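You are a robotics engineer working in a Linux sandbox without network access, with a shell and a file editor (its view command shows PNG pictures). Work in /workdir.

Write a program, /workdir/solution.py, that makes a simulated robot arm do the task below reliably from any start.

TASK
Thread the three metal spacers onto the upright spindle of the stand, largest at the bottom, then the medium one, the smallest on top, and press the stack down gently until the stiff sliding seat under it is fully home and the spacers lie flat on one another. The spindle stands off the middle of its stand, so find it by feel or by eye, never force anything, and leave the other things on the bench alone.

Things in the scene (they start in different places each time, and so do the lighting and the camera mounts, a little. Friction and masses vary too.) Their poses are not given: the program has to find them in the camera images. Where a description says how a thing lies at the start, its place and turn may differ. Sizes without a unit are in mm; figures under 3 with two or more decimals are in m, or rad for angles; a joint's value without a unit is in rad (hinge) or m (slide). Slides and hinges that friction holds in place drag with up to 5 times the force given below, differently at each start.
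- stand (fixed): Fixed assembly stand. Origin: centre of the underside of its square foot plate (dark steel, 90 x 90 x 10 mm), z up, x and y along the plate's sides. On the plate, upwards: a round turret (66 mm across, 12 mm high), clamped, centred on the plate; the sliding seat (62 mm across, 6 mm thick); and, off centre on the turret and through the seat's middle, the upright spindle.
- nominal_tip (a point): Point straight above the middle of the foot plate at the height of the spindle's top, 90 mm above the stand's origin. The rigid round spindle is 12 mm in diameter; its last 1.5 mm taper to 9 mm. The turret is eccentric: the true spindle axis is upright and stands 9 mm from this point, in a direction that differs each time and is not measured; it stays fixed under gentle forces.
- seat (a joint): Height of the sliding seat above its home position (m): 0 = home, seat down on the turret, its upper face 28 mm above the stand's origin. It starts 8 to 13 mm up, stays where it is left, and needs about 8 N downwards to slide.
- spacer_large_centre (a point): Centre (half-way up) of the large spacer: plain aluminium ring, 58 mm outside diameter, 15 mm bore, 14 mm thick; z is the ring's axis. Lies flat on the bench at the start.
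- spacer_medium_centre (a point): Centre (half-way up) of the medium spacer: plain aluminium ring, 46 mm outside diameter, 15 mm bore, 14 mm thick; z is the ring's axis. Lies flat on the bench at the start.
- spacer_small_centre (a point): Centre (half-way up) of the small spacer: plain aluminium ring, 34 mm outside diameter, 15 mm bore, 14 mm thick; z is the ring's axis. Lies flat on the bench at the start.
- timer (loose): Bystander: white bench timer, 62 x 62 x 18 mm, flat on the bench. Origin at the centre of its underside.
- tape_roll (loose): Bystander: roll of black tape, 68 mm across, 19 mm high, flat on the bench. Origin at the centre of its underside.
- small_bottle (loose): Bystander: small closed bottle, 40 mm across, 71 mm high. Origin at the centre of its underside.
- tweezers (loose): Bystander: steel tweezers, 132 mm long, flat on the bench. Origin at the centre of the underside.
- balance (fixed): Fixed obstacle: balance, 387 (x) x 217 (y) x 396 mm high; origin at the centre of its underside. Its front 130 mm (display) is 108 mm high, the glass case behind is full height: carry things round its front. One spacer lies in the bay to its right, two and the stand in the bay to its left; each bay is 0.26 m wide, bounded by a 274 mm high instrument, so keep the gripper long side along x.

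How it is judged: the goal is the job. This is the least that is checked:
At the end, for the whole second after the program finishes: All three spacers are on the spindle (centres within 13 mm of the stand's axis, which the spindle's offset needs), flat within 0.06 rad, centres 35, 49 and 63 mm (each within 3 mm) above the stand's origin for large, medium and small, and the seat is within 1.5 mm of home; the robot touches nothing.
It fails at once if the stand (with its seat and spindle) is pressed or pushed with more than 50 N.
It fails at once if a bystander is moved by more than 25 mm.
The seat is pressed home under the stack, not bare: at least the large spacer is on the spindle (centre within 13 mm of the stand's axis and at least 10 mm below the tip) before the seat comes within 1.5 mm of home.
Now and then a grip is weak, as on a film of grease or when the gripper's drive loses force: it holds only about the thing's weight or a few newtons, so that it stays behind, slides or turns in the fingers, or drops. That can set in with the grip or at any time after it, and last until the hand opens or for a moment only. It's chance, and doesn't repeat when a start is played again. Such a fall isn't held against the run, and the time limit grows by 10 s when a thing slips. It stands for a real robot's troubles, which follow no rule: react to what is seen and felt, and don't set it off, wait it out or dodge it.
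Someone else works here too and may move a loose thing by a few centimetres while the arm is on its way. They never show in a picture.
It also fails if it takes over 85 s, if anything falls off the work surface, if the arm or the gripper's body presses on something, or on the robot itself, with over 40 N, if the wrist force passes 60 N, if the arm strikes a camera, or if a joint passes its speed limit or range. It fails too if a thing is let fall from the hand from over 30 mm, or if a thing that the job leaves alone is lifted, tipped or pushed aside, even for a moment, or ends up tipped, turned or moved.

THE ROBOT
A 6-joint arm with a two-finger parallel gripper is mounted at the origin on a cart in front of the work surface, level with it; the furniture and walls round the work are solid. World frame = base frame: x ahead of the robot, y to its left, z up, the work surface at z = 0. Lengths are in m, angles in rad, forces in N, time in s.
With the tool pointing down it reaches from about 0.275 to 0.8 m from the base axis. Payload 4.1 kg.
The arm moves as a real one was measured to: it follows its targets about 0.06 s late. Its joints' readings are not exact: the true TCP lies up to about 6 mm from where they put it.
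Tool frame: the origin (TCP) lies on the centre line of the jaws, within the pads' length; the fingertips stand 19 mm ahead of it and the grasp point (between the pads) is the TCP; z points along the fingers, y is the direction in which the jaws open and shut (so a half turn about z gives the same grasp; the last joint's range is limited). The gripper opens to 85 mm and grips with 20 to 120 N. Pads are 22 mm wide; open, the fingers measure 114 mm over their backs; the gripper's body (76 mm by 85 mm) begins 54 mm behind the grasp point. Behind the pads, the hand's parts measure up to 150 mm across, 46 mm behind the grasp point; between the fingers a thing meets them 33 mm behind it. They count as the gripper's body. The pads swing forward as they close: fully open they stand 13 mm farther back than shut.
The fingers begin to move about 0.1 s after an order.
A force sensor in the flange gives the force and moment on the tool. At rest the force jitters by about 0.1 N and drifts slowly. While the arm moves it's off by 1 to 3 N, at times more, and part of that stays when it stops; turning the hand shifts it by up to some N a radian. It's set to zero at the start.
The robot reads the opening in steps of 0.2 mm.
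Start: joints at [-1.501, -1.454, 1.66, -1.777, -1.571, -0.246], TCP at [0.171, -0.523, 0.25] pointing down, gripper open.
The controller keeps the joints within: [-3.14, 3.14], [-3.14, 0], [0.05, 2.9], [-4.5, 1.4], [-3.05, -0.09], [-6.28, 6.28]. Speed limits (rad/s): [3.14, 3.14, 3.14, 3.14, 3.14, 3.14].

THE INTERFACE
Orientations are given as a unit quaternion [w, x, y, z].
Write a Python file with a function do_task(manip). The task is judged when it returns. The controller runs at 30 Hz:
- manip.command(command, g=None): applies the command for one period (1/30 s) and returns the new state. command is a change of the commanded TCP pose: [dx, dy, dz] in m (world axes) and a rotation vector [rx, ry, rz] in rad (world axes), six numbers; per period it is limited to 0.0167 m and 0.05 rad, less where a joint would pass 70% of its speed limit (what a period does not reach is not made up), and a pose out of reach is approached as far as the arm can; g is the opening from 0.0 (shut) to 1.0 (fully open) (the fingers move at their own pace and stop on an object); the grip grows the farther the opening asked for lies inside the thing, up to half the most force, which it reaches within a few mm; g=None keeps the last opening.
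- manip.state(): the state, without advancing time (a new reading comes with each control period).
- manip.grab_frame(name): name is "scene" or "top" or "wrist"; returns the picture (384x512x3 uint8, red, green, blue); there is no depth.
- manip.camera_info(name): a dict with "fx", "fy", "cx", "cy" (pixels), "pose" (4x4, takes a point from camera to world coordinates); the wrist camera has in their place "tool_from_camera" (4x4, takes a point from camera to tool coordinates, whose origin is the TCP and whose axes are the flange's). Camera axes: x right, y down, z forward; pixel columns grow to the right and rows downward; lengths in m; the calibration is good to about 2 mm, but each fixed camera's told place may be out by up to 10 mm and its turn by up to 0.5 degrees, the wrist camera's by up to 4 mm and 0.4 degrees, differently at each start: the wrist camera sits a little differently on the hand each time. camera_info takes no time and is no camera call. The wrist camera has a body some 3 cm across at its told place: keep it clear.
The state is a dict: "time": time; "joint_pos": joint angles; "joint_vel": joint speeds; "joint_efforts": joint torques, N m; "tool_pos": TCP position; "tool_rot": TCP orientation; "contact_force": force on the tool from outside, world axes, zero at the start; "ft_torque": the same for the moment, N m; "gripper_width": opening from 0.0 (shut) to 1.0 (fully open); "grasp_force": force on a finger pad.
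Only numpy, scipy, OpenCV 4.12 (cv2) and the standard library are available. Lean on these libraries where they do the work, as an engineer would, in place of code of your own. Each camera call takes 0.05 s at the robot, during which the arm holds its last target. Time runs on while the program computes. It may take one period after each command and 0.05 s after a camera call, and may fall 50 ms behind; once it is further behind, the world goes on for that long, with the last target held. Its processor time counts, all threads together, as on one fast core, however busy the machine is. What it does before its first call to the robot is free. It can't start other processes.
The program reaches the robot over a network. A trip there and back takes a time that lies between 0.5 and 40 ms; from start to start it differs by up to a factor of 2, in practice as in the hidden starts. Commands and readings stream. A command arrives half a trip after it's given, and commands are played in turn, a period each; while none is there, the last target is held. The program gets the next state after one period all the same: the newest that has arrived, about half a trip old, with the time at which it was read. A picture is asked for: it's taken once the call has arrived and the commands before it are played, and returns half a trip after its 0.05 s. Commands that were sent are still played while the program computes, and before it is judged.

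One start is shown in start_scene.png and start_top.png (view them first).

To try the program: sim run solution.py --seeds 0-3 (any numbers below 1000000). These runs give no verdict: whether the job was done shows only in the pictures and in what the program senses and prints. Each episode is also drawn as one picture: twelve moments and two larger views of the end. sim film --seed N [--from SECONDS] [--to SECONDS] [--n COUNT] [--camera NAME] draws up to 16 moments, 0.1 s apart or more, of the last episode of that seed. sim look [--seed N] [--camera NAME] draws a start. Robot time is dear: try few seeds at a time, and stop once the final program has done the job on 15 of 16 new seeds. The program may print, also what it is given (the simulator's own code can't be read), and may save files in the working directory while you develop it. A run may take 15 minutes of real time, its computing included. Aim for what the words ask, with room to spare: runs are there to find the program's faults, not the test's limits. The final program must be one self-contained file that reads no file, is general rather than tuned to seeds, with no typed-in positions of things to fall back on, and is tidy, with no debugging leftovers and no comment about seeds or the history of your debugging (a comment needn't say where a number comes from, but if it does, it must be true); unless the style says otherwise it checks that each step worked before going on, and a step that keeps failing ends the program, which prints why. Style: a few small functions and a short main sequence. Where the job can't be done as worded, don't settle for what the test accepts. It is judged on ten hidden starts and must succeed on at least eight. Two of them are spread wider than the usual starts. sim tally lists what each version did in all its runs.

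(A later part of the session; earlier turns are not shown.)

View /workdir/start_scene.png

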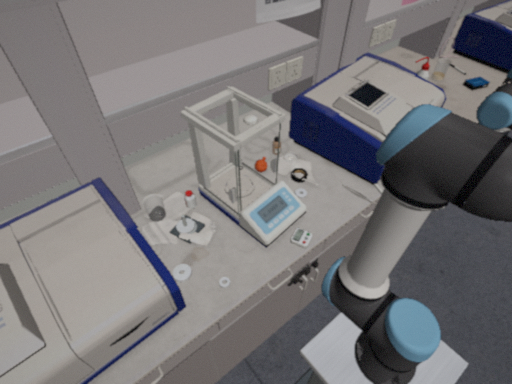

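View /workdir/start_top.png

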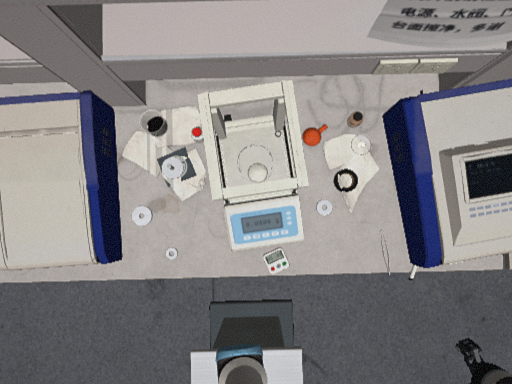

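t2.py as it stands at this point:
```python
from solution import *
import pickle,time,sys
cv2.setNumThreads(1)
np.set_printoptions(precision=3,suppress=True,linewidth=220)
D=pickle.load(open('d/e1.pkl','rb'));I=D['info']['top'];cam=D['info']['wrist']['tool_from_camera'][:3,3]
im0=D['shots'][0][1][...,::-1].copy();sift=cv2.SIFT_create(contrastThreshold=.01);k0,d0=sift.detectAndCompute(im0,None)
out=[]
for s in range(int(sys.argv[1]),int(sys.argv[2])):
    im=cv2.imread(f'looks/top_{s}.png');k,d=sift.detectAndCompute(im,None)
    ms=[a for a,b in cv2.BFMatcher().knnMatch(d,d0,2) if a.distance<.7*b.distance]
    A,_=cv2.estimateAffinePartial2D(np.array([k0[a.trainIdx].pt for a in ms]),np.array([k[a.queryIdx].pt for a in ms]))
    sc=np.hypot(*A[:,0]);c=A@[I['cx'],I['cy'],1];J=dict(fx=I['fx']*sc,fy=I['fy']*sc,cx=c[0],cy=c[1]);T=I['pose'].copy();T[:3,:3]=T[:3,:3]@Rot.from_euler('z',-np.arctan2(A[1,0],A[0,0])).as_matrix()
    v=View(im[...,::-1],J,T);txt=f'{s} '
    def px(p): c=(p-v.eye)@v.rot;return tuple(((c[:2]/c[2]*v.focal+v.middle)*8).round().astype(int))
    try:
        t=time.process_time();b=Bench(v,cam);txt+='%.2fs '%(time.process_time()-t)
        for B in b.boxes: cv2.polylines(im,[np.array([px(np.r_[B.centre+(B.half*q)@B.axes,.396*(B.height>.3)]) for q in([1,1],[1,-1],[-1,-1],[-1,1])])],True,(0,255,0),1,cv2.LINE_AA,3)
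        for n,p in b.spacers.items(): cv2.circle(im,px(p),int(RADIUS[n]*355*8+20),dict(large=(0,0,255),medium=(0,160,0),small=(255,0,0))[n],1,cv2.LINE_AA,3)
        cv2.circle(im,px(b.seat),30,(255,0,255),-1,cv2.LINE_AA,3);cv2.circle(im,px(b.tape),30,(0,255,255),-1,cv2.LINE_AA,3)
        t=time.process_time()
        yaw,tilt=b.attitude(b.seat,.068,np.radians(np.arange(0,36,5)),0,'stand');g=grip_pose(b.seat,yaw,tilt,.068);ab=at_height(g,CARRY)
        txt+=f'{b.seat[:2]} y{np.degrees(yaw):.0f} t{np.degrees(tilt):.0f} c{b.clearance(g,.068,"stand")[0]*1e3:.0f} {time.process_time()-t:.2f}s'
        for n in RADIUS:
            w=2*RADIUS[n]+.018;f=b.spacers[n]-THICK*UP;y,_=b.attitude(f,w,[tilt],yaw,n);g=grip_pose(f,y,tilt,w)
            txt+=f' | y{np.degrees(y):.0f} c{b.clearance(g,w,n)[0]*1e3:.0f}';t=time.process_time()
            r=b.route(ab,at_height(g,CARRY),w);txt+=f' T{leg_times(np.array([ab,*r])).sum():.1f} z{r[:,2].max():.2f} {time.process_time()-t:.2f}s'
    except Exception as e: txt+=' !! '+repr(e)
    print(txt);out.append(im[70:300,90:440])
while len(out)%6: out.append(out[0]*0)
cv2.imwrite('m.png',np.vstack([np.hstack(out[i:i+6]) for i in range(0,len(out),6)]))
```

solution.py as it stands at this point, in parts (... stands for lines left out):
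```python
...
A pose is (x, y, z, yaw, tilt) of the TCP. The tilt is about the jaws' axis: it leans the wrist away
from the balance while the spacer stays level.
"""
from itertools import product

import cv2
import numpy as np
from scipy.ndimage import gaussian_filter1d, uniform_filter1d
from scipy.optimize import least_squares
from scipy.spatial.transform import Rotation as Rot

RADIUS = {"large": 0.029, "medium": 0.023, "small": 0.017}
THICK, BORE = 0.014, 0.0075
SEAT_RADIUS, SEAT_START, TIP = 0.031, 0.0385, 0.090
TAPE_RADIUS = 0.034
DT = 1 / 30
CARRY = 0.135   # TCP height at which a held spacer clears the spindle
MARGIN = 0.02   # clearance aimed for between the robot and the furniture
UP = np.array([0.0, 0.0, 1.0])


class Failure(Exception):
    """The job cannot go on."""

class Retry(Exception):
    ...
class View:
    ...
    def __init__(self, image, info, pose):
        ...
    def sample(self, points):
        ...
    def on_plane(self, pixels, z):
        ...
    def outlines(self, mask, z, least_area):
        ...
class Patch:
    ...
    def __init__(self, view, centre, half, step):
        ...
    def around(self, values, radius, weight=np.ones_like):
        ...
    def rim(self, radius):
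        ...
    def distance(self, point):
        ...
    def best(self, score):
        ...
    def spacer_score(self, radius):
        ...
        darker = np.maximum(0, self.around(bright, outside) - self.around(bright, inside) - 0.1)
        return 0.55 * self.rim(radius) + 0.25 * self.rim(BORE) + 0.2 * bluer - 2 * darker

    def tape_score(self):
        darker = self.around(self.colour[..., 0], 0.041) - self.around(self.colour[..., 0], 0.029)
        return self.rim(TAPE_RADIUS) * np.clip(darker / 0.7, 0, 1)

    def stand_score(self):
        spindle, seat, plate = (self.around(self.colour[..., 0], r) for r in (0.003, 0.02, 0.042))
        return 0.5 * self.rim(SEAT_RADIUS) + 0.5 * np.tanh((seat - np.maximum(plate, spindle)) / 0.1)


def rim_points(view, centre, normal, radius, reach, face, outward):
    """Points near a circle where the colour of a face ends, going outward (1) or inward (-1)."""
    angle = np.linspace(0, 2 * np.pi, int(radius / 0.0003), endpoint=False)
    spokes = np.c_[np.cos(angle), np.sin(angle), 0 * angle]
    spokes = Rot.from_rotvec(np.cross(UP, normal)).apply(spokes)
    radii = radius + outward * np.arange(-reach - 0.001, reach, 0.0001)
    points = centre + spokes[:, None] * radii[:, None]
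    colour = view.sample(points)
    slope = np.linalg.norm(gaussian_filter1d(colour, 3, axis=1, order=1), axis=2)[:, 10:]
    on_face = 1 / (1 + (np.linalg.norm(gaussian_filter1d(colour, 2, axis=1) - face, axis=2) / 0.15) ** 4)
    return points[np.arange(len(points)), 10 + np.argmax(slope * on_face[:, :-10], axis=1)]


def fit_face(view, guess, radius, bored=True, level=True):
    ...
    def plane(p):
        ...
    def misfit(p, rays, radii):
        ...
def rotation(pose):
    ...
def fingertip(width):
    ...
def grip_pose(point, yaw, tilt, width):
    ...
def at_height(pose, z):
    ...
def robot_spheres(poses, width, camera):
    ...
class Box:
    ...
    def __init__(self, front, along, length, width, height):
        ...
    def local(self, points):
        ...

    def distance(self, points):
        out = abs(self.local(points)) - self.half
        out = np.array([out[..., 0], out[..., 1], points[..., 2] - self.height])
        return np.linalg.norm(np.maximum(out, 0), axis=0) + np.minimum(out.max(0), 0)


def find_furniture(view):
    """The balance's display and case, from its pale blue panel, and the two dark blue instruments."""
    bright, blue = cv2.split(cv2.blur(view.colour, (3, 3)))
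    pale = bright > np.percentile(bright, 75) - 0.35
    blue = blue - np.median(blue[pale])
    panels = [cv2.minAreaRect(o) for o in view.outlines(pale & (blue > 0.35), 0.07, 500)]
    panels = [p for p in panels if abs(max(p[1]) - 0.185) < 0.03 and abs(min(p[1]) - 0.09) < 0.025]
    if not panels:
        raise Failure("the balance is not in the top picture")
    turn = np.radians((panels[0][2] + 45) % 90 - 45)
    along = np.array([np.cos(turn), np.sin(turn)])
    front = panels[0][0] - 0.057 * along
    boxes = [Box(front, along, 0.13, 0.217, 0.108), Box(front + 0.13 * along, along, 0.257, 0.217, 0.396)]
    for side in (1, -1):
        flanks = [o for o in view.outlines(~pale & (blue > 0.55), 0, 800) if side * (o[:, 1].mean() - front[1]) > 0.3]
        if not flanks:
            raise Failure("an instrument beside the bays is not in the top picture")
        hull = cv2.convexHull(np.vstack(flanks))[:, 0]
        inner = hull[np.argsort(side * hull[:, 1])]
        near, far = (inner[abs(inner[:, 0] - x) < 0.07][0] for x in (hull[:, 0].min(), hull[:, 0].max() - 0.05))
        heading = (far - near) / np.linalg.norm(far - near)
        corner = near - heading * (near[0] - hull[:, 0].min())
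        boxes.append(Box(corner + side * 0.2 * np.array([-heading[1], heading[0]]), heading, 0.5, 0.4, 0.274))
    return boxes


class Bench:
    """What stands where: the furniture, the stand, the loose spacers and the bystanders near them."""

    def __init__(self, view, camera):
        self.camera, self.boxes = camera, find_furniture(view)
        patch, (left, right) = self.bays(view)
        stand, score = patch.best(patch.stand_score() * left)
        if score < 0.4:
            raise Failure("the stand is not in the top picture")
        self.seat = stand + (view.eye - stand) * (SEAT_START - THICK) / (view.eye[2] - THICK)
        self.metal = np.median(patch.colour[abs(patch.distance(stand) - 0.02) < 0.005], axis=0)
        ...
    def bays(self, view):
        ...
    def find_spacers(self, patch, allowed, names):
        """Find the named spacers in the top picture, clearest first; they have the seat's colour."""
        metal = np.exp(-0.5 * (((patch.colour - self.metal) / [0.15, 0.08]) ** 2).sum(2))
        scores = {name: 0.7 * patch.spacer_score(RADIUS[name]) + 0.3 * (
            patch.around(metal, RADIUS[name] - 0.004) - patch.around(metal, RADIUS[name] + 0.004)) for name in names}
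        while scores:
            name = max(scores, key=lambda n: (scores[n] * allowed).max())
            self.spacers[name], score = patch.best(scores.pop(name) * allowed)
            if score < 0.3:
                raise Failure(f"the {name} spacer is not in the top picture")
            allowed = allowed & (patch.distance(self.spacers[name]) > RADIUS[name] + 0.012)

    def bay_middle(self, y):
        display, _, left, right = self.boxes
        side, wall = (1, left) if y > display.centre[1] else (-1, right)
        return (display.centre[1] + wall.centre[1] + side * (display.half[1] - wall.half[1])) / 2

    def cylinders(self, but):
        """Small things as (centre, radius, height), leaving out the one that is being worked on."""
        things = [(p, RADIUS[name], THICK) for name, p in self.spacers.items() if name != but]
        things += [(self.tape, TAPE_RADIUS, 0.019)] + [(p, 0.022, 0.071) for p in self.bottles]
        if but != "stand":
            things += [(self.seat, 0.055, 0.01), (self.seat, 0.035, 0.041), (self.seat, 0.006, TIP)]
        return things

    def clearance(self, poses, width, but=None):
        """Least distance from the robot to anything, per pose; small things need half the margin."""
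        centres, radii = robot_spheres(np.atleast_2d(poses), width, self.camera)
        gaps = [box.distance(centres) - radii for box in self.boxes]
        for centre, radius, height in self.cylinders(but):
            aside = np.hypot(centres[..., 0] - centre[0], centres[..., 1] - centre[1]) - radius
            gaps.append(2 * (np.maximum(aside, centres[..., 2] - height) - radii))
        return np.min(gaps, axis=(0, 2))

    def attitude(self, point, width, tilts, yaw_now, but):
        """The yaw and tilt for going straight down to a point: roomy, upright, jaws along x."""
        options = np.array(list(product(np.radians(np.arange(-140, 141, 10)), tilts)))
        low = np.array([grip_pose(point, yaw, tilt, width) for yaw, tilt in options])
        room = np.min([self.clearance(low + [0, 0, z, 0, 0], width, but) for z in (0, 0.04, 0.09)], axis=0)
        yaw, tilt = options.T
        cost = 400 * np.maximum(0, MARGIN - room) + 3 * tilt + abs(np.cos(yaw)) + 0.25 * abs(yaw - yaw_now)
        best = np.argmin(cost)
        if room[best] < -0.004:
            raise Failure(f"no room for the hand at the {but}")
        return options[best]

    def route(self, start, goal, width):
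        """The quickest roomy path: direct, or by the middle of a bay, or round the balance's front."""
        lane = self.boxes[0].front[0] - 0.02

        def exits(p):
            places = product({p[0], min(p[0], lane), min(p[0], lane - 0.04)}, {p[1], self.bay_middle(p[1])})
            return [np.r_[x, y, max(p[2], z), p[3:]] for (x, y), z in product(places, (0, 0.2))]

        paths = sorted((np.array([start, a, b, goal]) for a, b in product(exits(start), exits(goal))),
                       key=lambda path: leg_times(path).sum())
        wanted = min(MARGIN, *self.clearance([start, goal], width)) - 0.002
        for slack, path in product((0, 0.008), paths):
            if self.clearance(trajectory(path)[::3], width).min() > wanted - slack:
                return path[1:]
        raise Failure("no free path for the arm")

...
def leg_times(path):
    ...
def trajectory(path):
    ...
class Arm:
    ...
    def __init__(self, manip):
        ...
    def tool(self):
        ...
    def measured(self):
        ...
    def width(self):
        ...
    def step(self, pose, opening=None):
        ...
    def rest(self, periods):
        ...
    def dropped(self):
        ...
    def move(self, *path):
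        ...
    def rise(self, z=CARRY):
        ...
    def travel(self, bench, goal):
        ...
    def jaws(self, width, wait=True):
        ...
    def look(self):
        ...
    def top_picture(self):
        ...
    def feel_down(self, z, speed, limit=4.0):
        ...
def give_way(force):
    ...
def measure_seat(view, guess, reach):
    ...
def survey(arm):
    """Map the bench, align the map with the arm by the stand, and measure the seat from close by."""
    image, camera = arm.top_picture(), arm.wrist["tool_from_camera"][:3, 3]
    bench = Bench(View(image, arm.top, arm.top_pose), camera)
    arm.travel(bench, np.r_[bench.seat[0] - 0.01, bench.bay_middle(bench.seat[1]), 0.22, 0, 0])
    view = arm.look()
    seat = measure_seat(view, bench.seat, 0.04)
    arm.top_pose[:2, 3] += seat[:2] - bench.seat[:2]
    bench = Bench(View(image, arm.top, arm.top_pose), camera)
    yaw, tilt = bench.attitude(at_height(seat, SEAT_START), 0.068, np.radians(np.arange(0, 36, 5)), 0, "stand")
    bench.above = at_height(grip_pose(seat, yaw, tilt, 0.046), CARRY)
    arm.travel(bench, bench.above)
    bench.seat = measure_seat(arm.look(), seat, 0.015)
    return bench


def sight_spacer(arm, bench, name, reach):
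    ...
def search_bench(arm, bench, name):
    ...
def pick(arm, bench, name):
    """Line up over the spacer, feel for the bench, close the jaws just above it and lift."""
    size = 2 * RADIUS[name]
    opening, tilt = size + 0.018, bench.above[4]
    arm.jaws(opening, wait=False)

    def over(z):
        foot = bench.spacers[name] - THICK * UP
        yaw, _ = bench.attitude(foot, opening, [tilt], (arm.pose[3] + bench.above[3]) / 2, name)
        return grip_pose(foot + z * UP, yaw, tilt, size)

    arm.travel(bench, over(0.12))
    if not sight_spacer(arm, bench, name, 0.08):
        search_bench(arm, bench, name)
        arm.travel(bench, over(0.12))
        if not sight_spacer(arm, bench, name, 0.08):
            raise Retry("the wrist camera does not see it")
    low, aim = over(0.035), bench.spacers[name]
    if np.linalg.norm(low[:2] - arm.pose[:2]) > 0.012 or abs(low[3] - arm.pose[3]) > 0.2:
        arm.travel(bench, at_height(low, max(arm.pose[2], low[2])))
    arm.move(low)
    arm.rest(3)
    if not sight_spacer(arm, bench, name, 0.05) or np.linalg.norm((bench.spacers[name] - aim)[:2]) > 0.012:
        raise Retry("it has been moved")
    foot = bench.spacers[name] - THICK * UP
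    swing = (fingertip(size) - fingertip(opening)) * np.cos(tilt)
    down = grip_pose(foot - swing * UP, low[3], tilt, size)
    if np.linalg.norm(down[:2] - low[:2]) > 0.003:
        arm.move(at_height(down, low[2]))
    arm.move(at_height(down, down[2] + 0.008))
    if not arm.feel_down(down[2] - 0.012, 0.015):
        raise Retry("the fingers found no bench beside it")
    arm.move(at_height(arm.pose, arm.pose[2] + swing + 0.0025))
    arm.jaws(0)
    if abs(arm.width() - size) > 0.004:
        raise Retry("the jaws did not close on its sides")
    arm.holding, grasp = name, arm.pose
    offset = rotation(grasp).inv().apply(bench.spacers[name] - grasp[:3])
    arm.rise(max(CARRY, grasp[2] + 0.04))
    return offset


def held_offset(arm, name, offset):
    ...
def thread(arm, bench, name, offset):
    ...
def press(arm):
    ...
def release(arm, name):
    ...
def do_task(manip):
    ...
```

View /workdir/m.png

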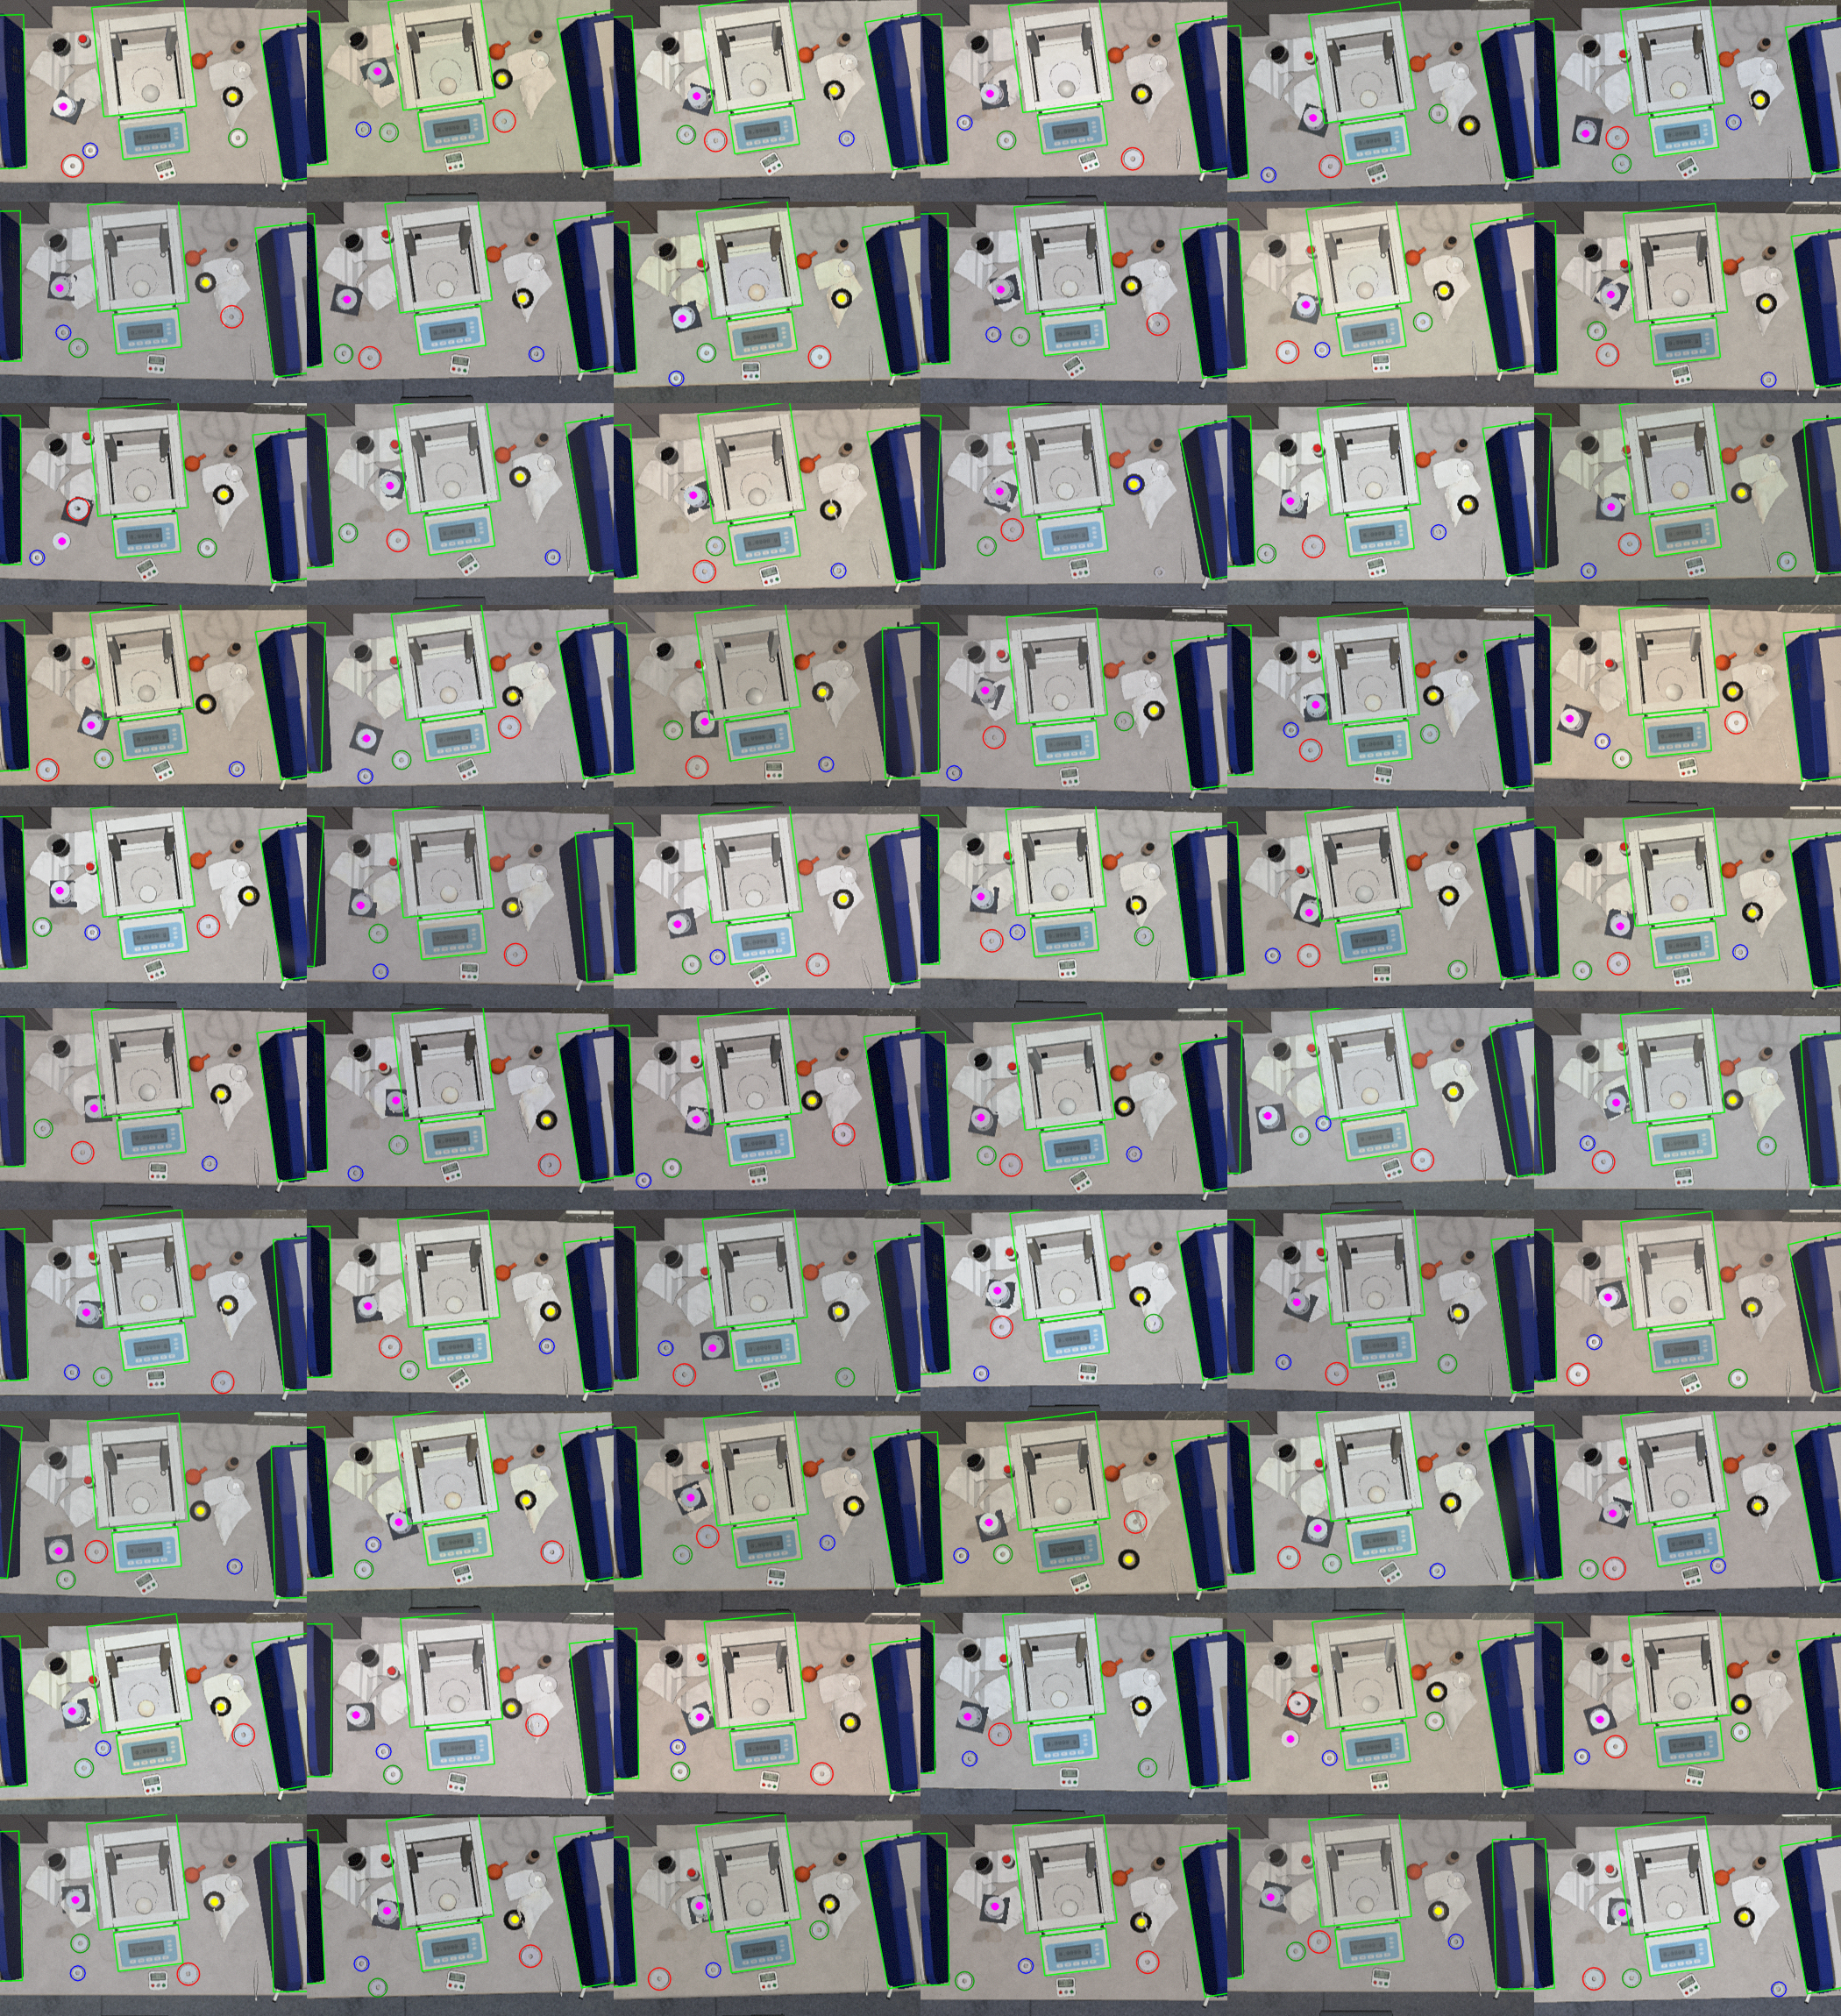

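```bash
cd /workdir; cat > ed.py <<'E'
def sub(a,b,f='solution.py'):
    s=open(f).read(); assert s.count(a)==1,(s.count(a),a); open(f,'w').write(s.replace(a,b))
def between(a,z,b,f='solution.py'):
    s=open(f).read(); i=s.index(a); j=s.index(z,i) if z else len(s); open(f,'w').write(s[:i]+b+s[j:])
E
python3 - <<'E'
from ed import *
between("    def stand_score","\n\ndef rim_points",'''    def stand_score(self):
        bright = self.colour[..., 0]
        dark = (bright < np.percentile(bright, 60) - 0.3).astype(np.float32)
        on_plate = np.minimum(self.around(dark, 0.043) / 0.25, 1) - 3 * self.around(dark, 0.022)
        spindle = np.tanh((self.around(bright, 0.02) - self.around(bright, 0.003)) / 0.15)
        return (self.rim(SEAT_RADIUS) + on_plate + spindle) / 3
''')
between("def find_furniture","class Bench",'''def find_furniture(view):
    """The balance's display and case, from its pale blue panel, and the instruments on either side."""
    bright, blue = cv2.split(cv2.blur(view.colour, (3, 3)))
    pale = np.percentile(bright, 75) - 0.35
    blue = blue - np.median(blue[bright > pale])
    panels = [cv2.minAreaRect(o) for o in view.outlines((bright > pale) & (blue > 0.35), 0.07, 500)]
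    panels = [p for p in panels if abs(max(p[1]) - 0.185) < 0.03 and abs(min(p[1]) - 0.09) < 0.025]
    if not panels:
        raise Failure("the balance is not in the top picture")
    turn = np.radians((panels[0][2] + 45) % 90 - 45)
    along = np.array([np.cos(turn), np.sin(turn)])
    front = panels[0][0] - 0.06 * along
    trim = view.outlines((bright < pale) & (blue > 0.55), 0, 800)
    return [Box(front, along, 0.13, 0.217, 0.108), Box(front + 0.13 * along, along, 0.257, 0.217, 0.396),
            *(find_instrument(view, front, side, trim, pale - 0.15) for side in (1, -1))]


def find_instrument(view, balance, side, trim, dark):
    """The instrument that bounds a bay: its dark flank gives the wall, its blue trim the front."""
    x, y = np.meshgrid(balance[0] + np.arange(0, 0.3, 0.01), balance[1] + side * np.arange(0.2, 0.6, 0.002), indexing="ij")
    flank = minimum_filter1d(view.sample(np.dstack([x, y, 0 * x]))[..., 0] < dark, 31, axis=1, origin=-15)
    rows = flank.any(1)
    trim = [o for o in trim if side * (o[:, 1].mean() - balance[1]) > 0.3]
    if rows.sum() < 15 or not trim:
        raise Failure("an instrument beside the bays is not in the top picture")
    slope, offset = siegelslopes(y[0, flank.argmax(1)][rows], x[rows, 0])
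    front, along = np.vstack(trim)[:, 0].min(), np.array([1, slope]) / np.hypot(1, slope)
    corner = np.array([front, offset + slope * front])
    return Box(corner + side * 0.2 * np.array([-along[1], along[0]]), along, 0.5, 0.4, 0.274)


''')
sub("gaussian_filter1d, uniform","gaussian_filter1d, minimum_filter1d, uniform")
sub("as Rot\n","as Rot\nfrom scipy.stats import siegelslopes\n")
sub("        while scores:\n","        allowed = allowed & (patch.distance(self.tape) > TAPE_RADIUS)\n        while scores:\n")
between("    def cylinders","    def route",'''    def cylinders(self, but):
        """Small things as (centre, radius, height), leaving out those named."""
        things = [(p, RADIUS[name], THICK) for name, p in self.spacers.items() if name not in but]
        things += [(self.tape, TAPE_RADIUS, 0.019)] + [(p, 0.022, 0.071) for p in self.bottles]
        if "stand" not in but:
            things += [(self.seat, 0.055, 0.01), (self.seat, 0.035, 0.041), (self.seat, 0.006, TIP)]
        return things

    def clearance(self, poses, width, but=()):
        """Least distance from the robot to anything, per pose; small things need half the margin."""
        centres, radii = robot_spheres(np.atleast_2d(poses), width, self.camera)
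        gaps = [box.distance(centres) - radii for box in self.boxes]
        for centre, radius, height in self.cylinders(but):
            aside = np.hypot(centres[..., 0] - centre[0], centres[..., 1] - centre[1]) - radius
            gaps.append(2 * (np.maximum(aside, centres[..., 2] - height) - radii))
        return np.min(gaps, axis=(0, 2))

    def best_yaw(self, point, width, tilt, near, but):
        """The yaw for going straight down to a point, its cost and its room; jaws along x if they fit."""
        yaws = np.radians(np.arange(-140, 141, 10))
        low = np.array([grip_pose(point, yaw, tilt, width) for yaw in yaws])
        room = np.min([self.clearance(low + [0, 0, z, 0, 0], width, but) for z in (0, 0.04, 0.09)], axis=0)
        cost = (np.maximum(0, MARGIN - room) / 0.004) ** 2 + 2 * abs(np.cos(yaws)) + 0.25 * abs(yaws - near)
        best = np.argmin(cost)
        return yaws[best], cost[best], room[best]

    def attitude(self):
        """The yaw at the stand, and the one tilt that leaves room both there and at every spacer."""
        options, names = [], list(RADIUS)
        for tilt in np.radians(np.arange(0, 36, 5)):
            yaw, cost, room = self.best_yaw(self.seat, 0.068, tilt, 0, ["stand"])
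            picks = sum(self.best_yaw(self.spacers[name] - THICK * UP, 2 * RADIUS[name] + GAPE, tilt, yaw,
                                      names[:i + 1])[1] for i, name in enumerate(names))
            options.append((2 * cost + picks + 5 * tilt, yaw, tilt, room))
        _, yaw, tilt, room = min(options)
        if room < 0:
            raise Failure("no room for the arm at the stand")
        return yaw, tilt

''')
sub('''    yaw, tilt = bench.attitude(at_height(seat, SEAT_START), 0.068, np.radians(np.arange(0, 36, 5)), 0, "stand")
''','''    bench.bottles = [cap.mean(0) for cap in view.outlines(view.colour[..., 1] < -1.2, 0.071, 150)]
    yaw, tilt = bench.attitude()
''')
sub('''        yaw, _ = bench.attitude(foot, opening, [tilt], (arm.pose[3] + bench.above[3]) / 2, name)
''','''        yaw, _, room = bench.best_yaw(foot, opening, tilt, arm.pose[3], [name])
        if room < -0.008:
            raise Failure(f"no room for the hand at the {name} spacer")
''')
sub("size + 0.018","size + GAPE")
sub("MARGIN = 0.02 ","GAPE = 0.018    # how much wider than a spacer the jaws open to pick it\nMARGIN = 0.02 ")
sub("b.attitude(b.seat,.068,np.radians(np.arange(0,36,5)),0,'stand')","b.attitude()","t2.py")
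sub("y,_=b.attitude(f,w,[tilt],yaw,n)","y,_,room=b.best_yaw(f,w,tilt,yaw,[n])","t2.py")
sub("c{b.clearance(g,w,n)[0]*1e3:.0f}';","c{room*1e3:.0f}';del b.spacers[n];","t2.py")
sub(" z{r[:,2].max():.2f} {time.process_time()-t:.2f}s","","t2.py")
E
OMP_NUM_THREADS=1 python3 t2.py 0 60
```

View /workdir/m.png

```text
0 0.28s [0.598 0.242] y-80 t15 c19 0.07s | y-90 c38 T0.5 | y-90 c53 T1.8 | y-90 c54 T0.4
1 0.26s [0.69  0.189] y20 t30 c25 0.07s | y90 c38 T2.0 | y-90 c26 T1.4 | y80 c40 T0.9
2 0.25s [0.622 0.166] y-40 t20 c22 0.07s | y-90 c30 T0.9 | y-90 c22 T0.7 | y-90 c72 T1.9
3 0.25s [0.63  0.216] y60 t20 c20 0.06s | y90 c50 T1.7 | y90 c28 T0.6 | y70 c20 T0.3
4 0.24s [0.585 0.146] y-70 t25 c25 0.07s | y-90 c29 T0.5 | y70 c21 T2.8 | y90 c27 T2.1
5 0.24s [0.511 0.27 ] y-90 t0 c56 0.06s | y-100 c24 T0.3 | y-90 c29 T0.4 | y-90 c17 T1.7
6 0.26s [0.642 0.239] y-60 t20 c18 0.06s | y-90 c43 T2.2 | y-90 c32 T0.6 | y90 c44 T1.9
7 0.24s [0.61  0.276] y70 t25 c22 0.07s | y90 c61 T0.5 | y90 c33 T0.5 | y-90 c67 T2.9
8 0.24s [0.569 0.205] y90 t10 c34 0.06s | y90 c18 T1.5 | y90 c20 T0.3 | y90 c52 T0.5
9 0.25s [0.646 0.195] y40 t20 c20 0.07s | y-90 c47 T2.7 | y-90 c42 T1.7 | y90 c38 T0.8
10 0.24s [0.601 0.159] y-70 t30 c20 0.06s | y90 c60 T2.0 | y90 c26 T2.7 | y-90 c45 T0.4
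11 0.24s [0.654 0.189] y30 t20 c26 0.06s | y90 c25 T0.9 | y90 c31 T0.8 | y-90 c88 T2.5
12 0.23s [0.586 0.174] y-70 t25 c24 0.06s | y100 c22 T2.1 | y90 c43 T2.7 | y80 c19 T1.9
13 0.25s [0.657 0.17 ] y-30 t30 c20 0.07s | y-90 c35 T0.9 | y90 c28 T1.6 | y-90 c76 T2.1
14 0.24s [0.658 0.173] y0 t20 c22 0.07s | y-90 c36 T1.3 | y-90 c32 T1.4 | y-90 c52 T2.2
15 0.26s [0.65  0.183] y30 t20 c23 0.06s | y-90 c32 T1.5 | y90 c61 T0.9 | y-90 c87 T2.5
16 0.26s [0.612 0.239] y50 t30 c31 0.06s | y-90 c19 T1.8 | y80 c17 T0.6 | y90 c18 T1.8
17 0.24s [0.589 0.183] y80 t5 c18 0.07s | y90 c22 T0.3 | y90 c23 T1.8 | y70 c21 T0.5
18 0.25s [0.548 0.151] y90 t0 c41 0.07s | y-90 c21 T2.3 | y90 c17 T0.3 | y90 c69 T1.5
19 0.25s [0.51  0.239] y-90 t0 c62 0.06s | y-90 c20 T1.6 | y-110 c23 T0.4 | y-90 c38 T0.3
20 0.27s [0.56  0.126] y90 t0 c15 0.07s | y90 c63 T0.4 | y90 c37 T0.3 | y90 c20 T1.4
21 0.25s [0.672 0.215] y30 t30 c35 0.06s | y70 c25 T0.7 | y70 c23 T2.2 | y90 c24 T1.0
22 0.24s [0.631 0.154] y-30 t20 c20 0.06s | y-90 c44 T0.8 | y90 c25 T2.6 | y90 c33 T1.5
23 0.23s [0.55 0.3 ] y-90 t0 c30 0.06s | y-90 c20 T1.9 | y-100 c21 T0.5 | y-90 c46 T0.3
24 0.23s [0.649 0.251] y50 t30 c32 0.06s | y90 c23 T2.1 | y90 c29 T0.6 | y-90 c35 T1.8
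25 0.23s [0.604 0.248] y-90 t15 c23 0.06s | y-90 c22 T1.7 | y-110 c27 T0.4 | y-90 c70 T0.5
26 0.24s [0.562 0.22 ] y90 t15 c37 0.07s | y90 c27 T1.5 | y90 c53 T0.3 | y-90 c18 T2.3
27 0.23s [0.623 0.228] y-90 t20 c21 0.07s | y-90 c41 T0.4 | y-90 c22 T1.8 | y-90 c30 T0.5
28 0.24s [0.594 0.146] y-70 t30 c22 0.07s | y-90 c34 T0.4 | y-90 c65 T1.6 | y90 c71 T2.0
29 0.24s [0.568 0.159] y90 t0 c37 0.06s | y90 c24 T0.3 | y-90 c37 T2.3 | y-90 c26 T2.9
30 0.26s [0.595 0.137] y90 t0 c17 0.07s | y90 c60 T0.4 | y-90 c18 T2.3 | y100 c20 T1.4
31 0.25s [0.634 0.136] y-50 t30 c21 0.07s | y-90 c69 T1.9 | y-90 c54 T0.6 | y90 c68 T1.9
32 0.26s [0.583 0.155] y-70 t35 c23 0.07s | y-80 c22 T1.7 | y90 c58 T2.0 | y90 c22 T2.1
33 0.25s [0.606 0.255] y70 t20 c20 0.07s | y90 c24 T0.5 | y90 c36 T0.4 | y90 c55 T1.7
34 0.26s [0.585 0.298] y80 t25 c25 0.07s | y90 c20 T1.5 | y70 c31 T0.3 | y-90 c20 T2.2
35 0.24s [0.637 0.161] y-20 t15 c20 0.07s | y-90 c33 T1.0 | y-90 c59 T2.0 | y90 c43 T1.4
36 0.25s [0.62  0.169] y40 t10 c23 0.06s | y90 c55 T1.8 | y-90 c31 T1.9 | y90 c66 T0.8
37 0.24s [0.633 0.244] y-90 t15 c17 0.06s | y-90 c58 T0.7 | y-90 c30 T0.8 | y-90 c41 T1.9
38 0.27s [0.505 0.123] y-90 t0 c21 0.08s | y-90 c55 T0.3 | y-90 c60 T1.3 | y-90 c50 T0.4
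39 0.25s [0.664 0.198] y30 t25 c26 0.07s | y60 c25 T0.5 | y-80 c21 T2.6 | y90 c64 T1.0
40 0.26s [0.639 0.223] y-90 t20 c16 0.07s | y-90 c25 T0.8 | y-70 c20 T1.7 | y90 c44 T2.3
41 0.27s [0.669 0.191] y30 t25 c21 0.07s | y90 c31 T1.0 | y90 c50 T1.9 | y90 c18 T1.1
42 0.27s [0.499 0.234] y-90 t15 c32 0.07s | y-90 c22 T0.3 | y-140 c24 T0.7 | y-90 c56 T1.5
43 0.24s [0.571 0.139] y90 t0 c27 0.06s | y90 c52 T1.6 | y-90 c30 T2.3 | y90 c37 T0.3
44 0.24s [0.66  0.196] y30 t25 c26 0.06s | y-90 c38 T1.5 | y90 c50 T0.9 | y90 c37 T1.9
45 0.27s [0.593 0.207] y80 t15 c24 0.07s | y90 c29 T2.0 | y90 c22 T0.4 | y50 c22 T0.5
46 0.26s [0.544 0.153] y90 t0 c43 0.07s | y70 c23 T0.4 | y90 c17 T0.3 | y90 c21 T1.3
47 0.27s [0.605 0.189] y-50 t20 c23 0.07s | y-90 c36 T0.6 | y90 c35 T1.8 | y10 c9 T1.6
48 0.27s [0.639 0.204] y-80 t25 c17 0.07s | y-90 c44 T2.1 | y-90 c33 T0.5 | y-90 c31 T0.6
49 0.25s [0.607 0.281] y-90 t5 c15 0.07s | y-90 c45 T2.1 | y-90 c32 T0.6 | y-90 c59 T0.6
50 0.25s [0.601 0.161] y60 t5 c20 0.07s | y100 c19 T1.6 | y90 c27 T0.6 | y90 c41 T0.5
51 0.26s [0.583 0.257] y-80 t10 c19 0.07s | y-90 c32 T0.4 | y-90 c57 T1.8 | y-90 c26 T0.3
52 0.26s [0.647 0.197] y40 t20 c24 0.07s | y110 c25 T1.0 | y90 c22 T2.2 | y-90 c29 T1.7
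53 0.26s [0.584 0.24 ] y90 t20 c24 0.07s | y70 c20 T0.3 | y80 c18 T1.8 | y70 c18 T0.4
54 0.26s [0.663 0.187] y20 t25 c30 0.07s | y60 c23 T1.6 | y-90 c35 T1.4 | y90 c38 T1.0
55 0.25s [0.628 0.153] y-40 t20 c20 0.06s | y-90 c52 T1.8 | y-90 c38 T0.9 | y90 c69 T1.7
56 0.24s [0.651 0.146] y-30 t30 c21 0.06s | y90 c51 T1.6 | y40 c25 T1.9 | y-90 c40 T0.9
57 0.26s [0.657 0.211] y-40 t30 c22 0.07s | y-90 c19 T2.0 | y90 c24 T1.7 | y-90 c40 T0.8
58 0.27s [0.661 0.272] y-90 t10 c21 0.07s | y-110 c18 T1.0 | y-90 c69 T0.8 | y-90 c36 T2.1
59 0.24s [0.64  0.133] y-50 t35 c23 0.07s | y90 c53 T1.8 | y-90 c42 T0.7 | y-90 c77 T1.9
```

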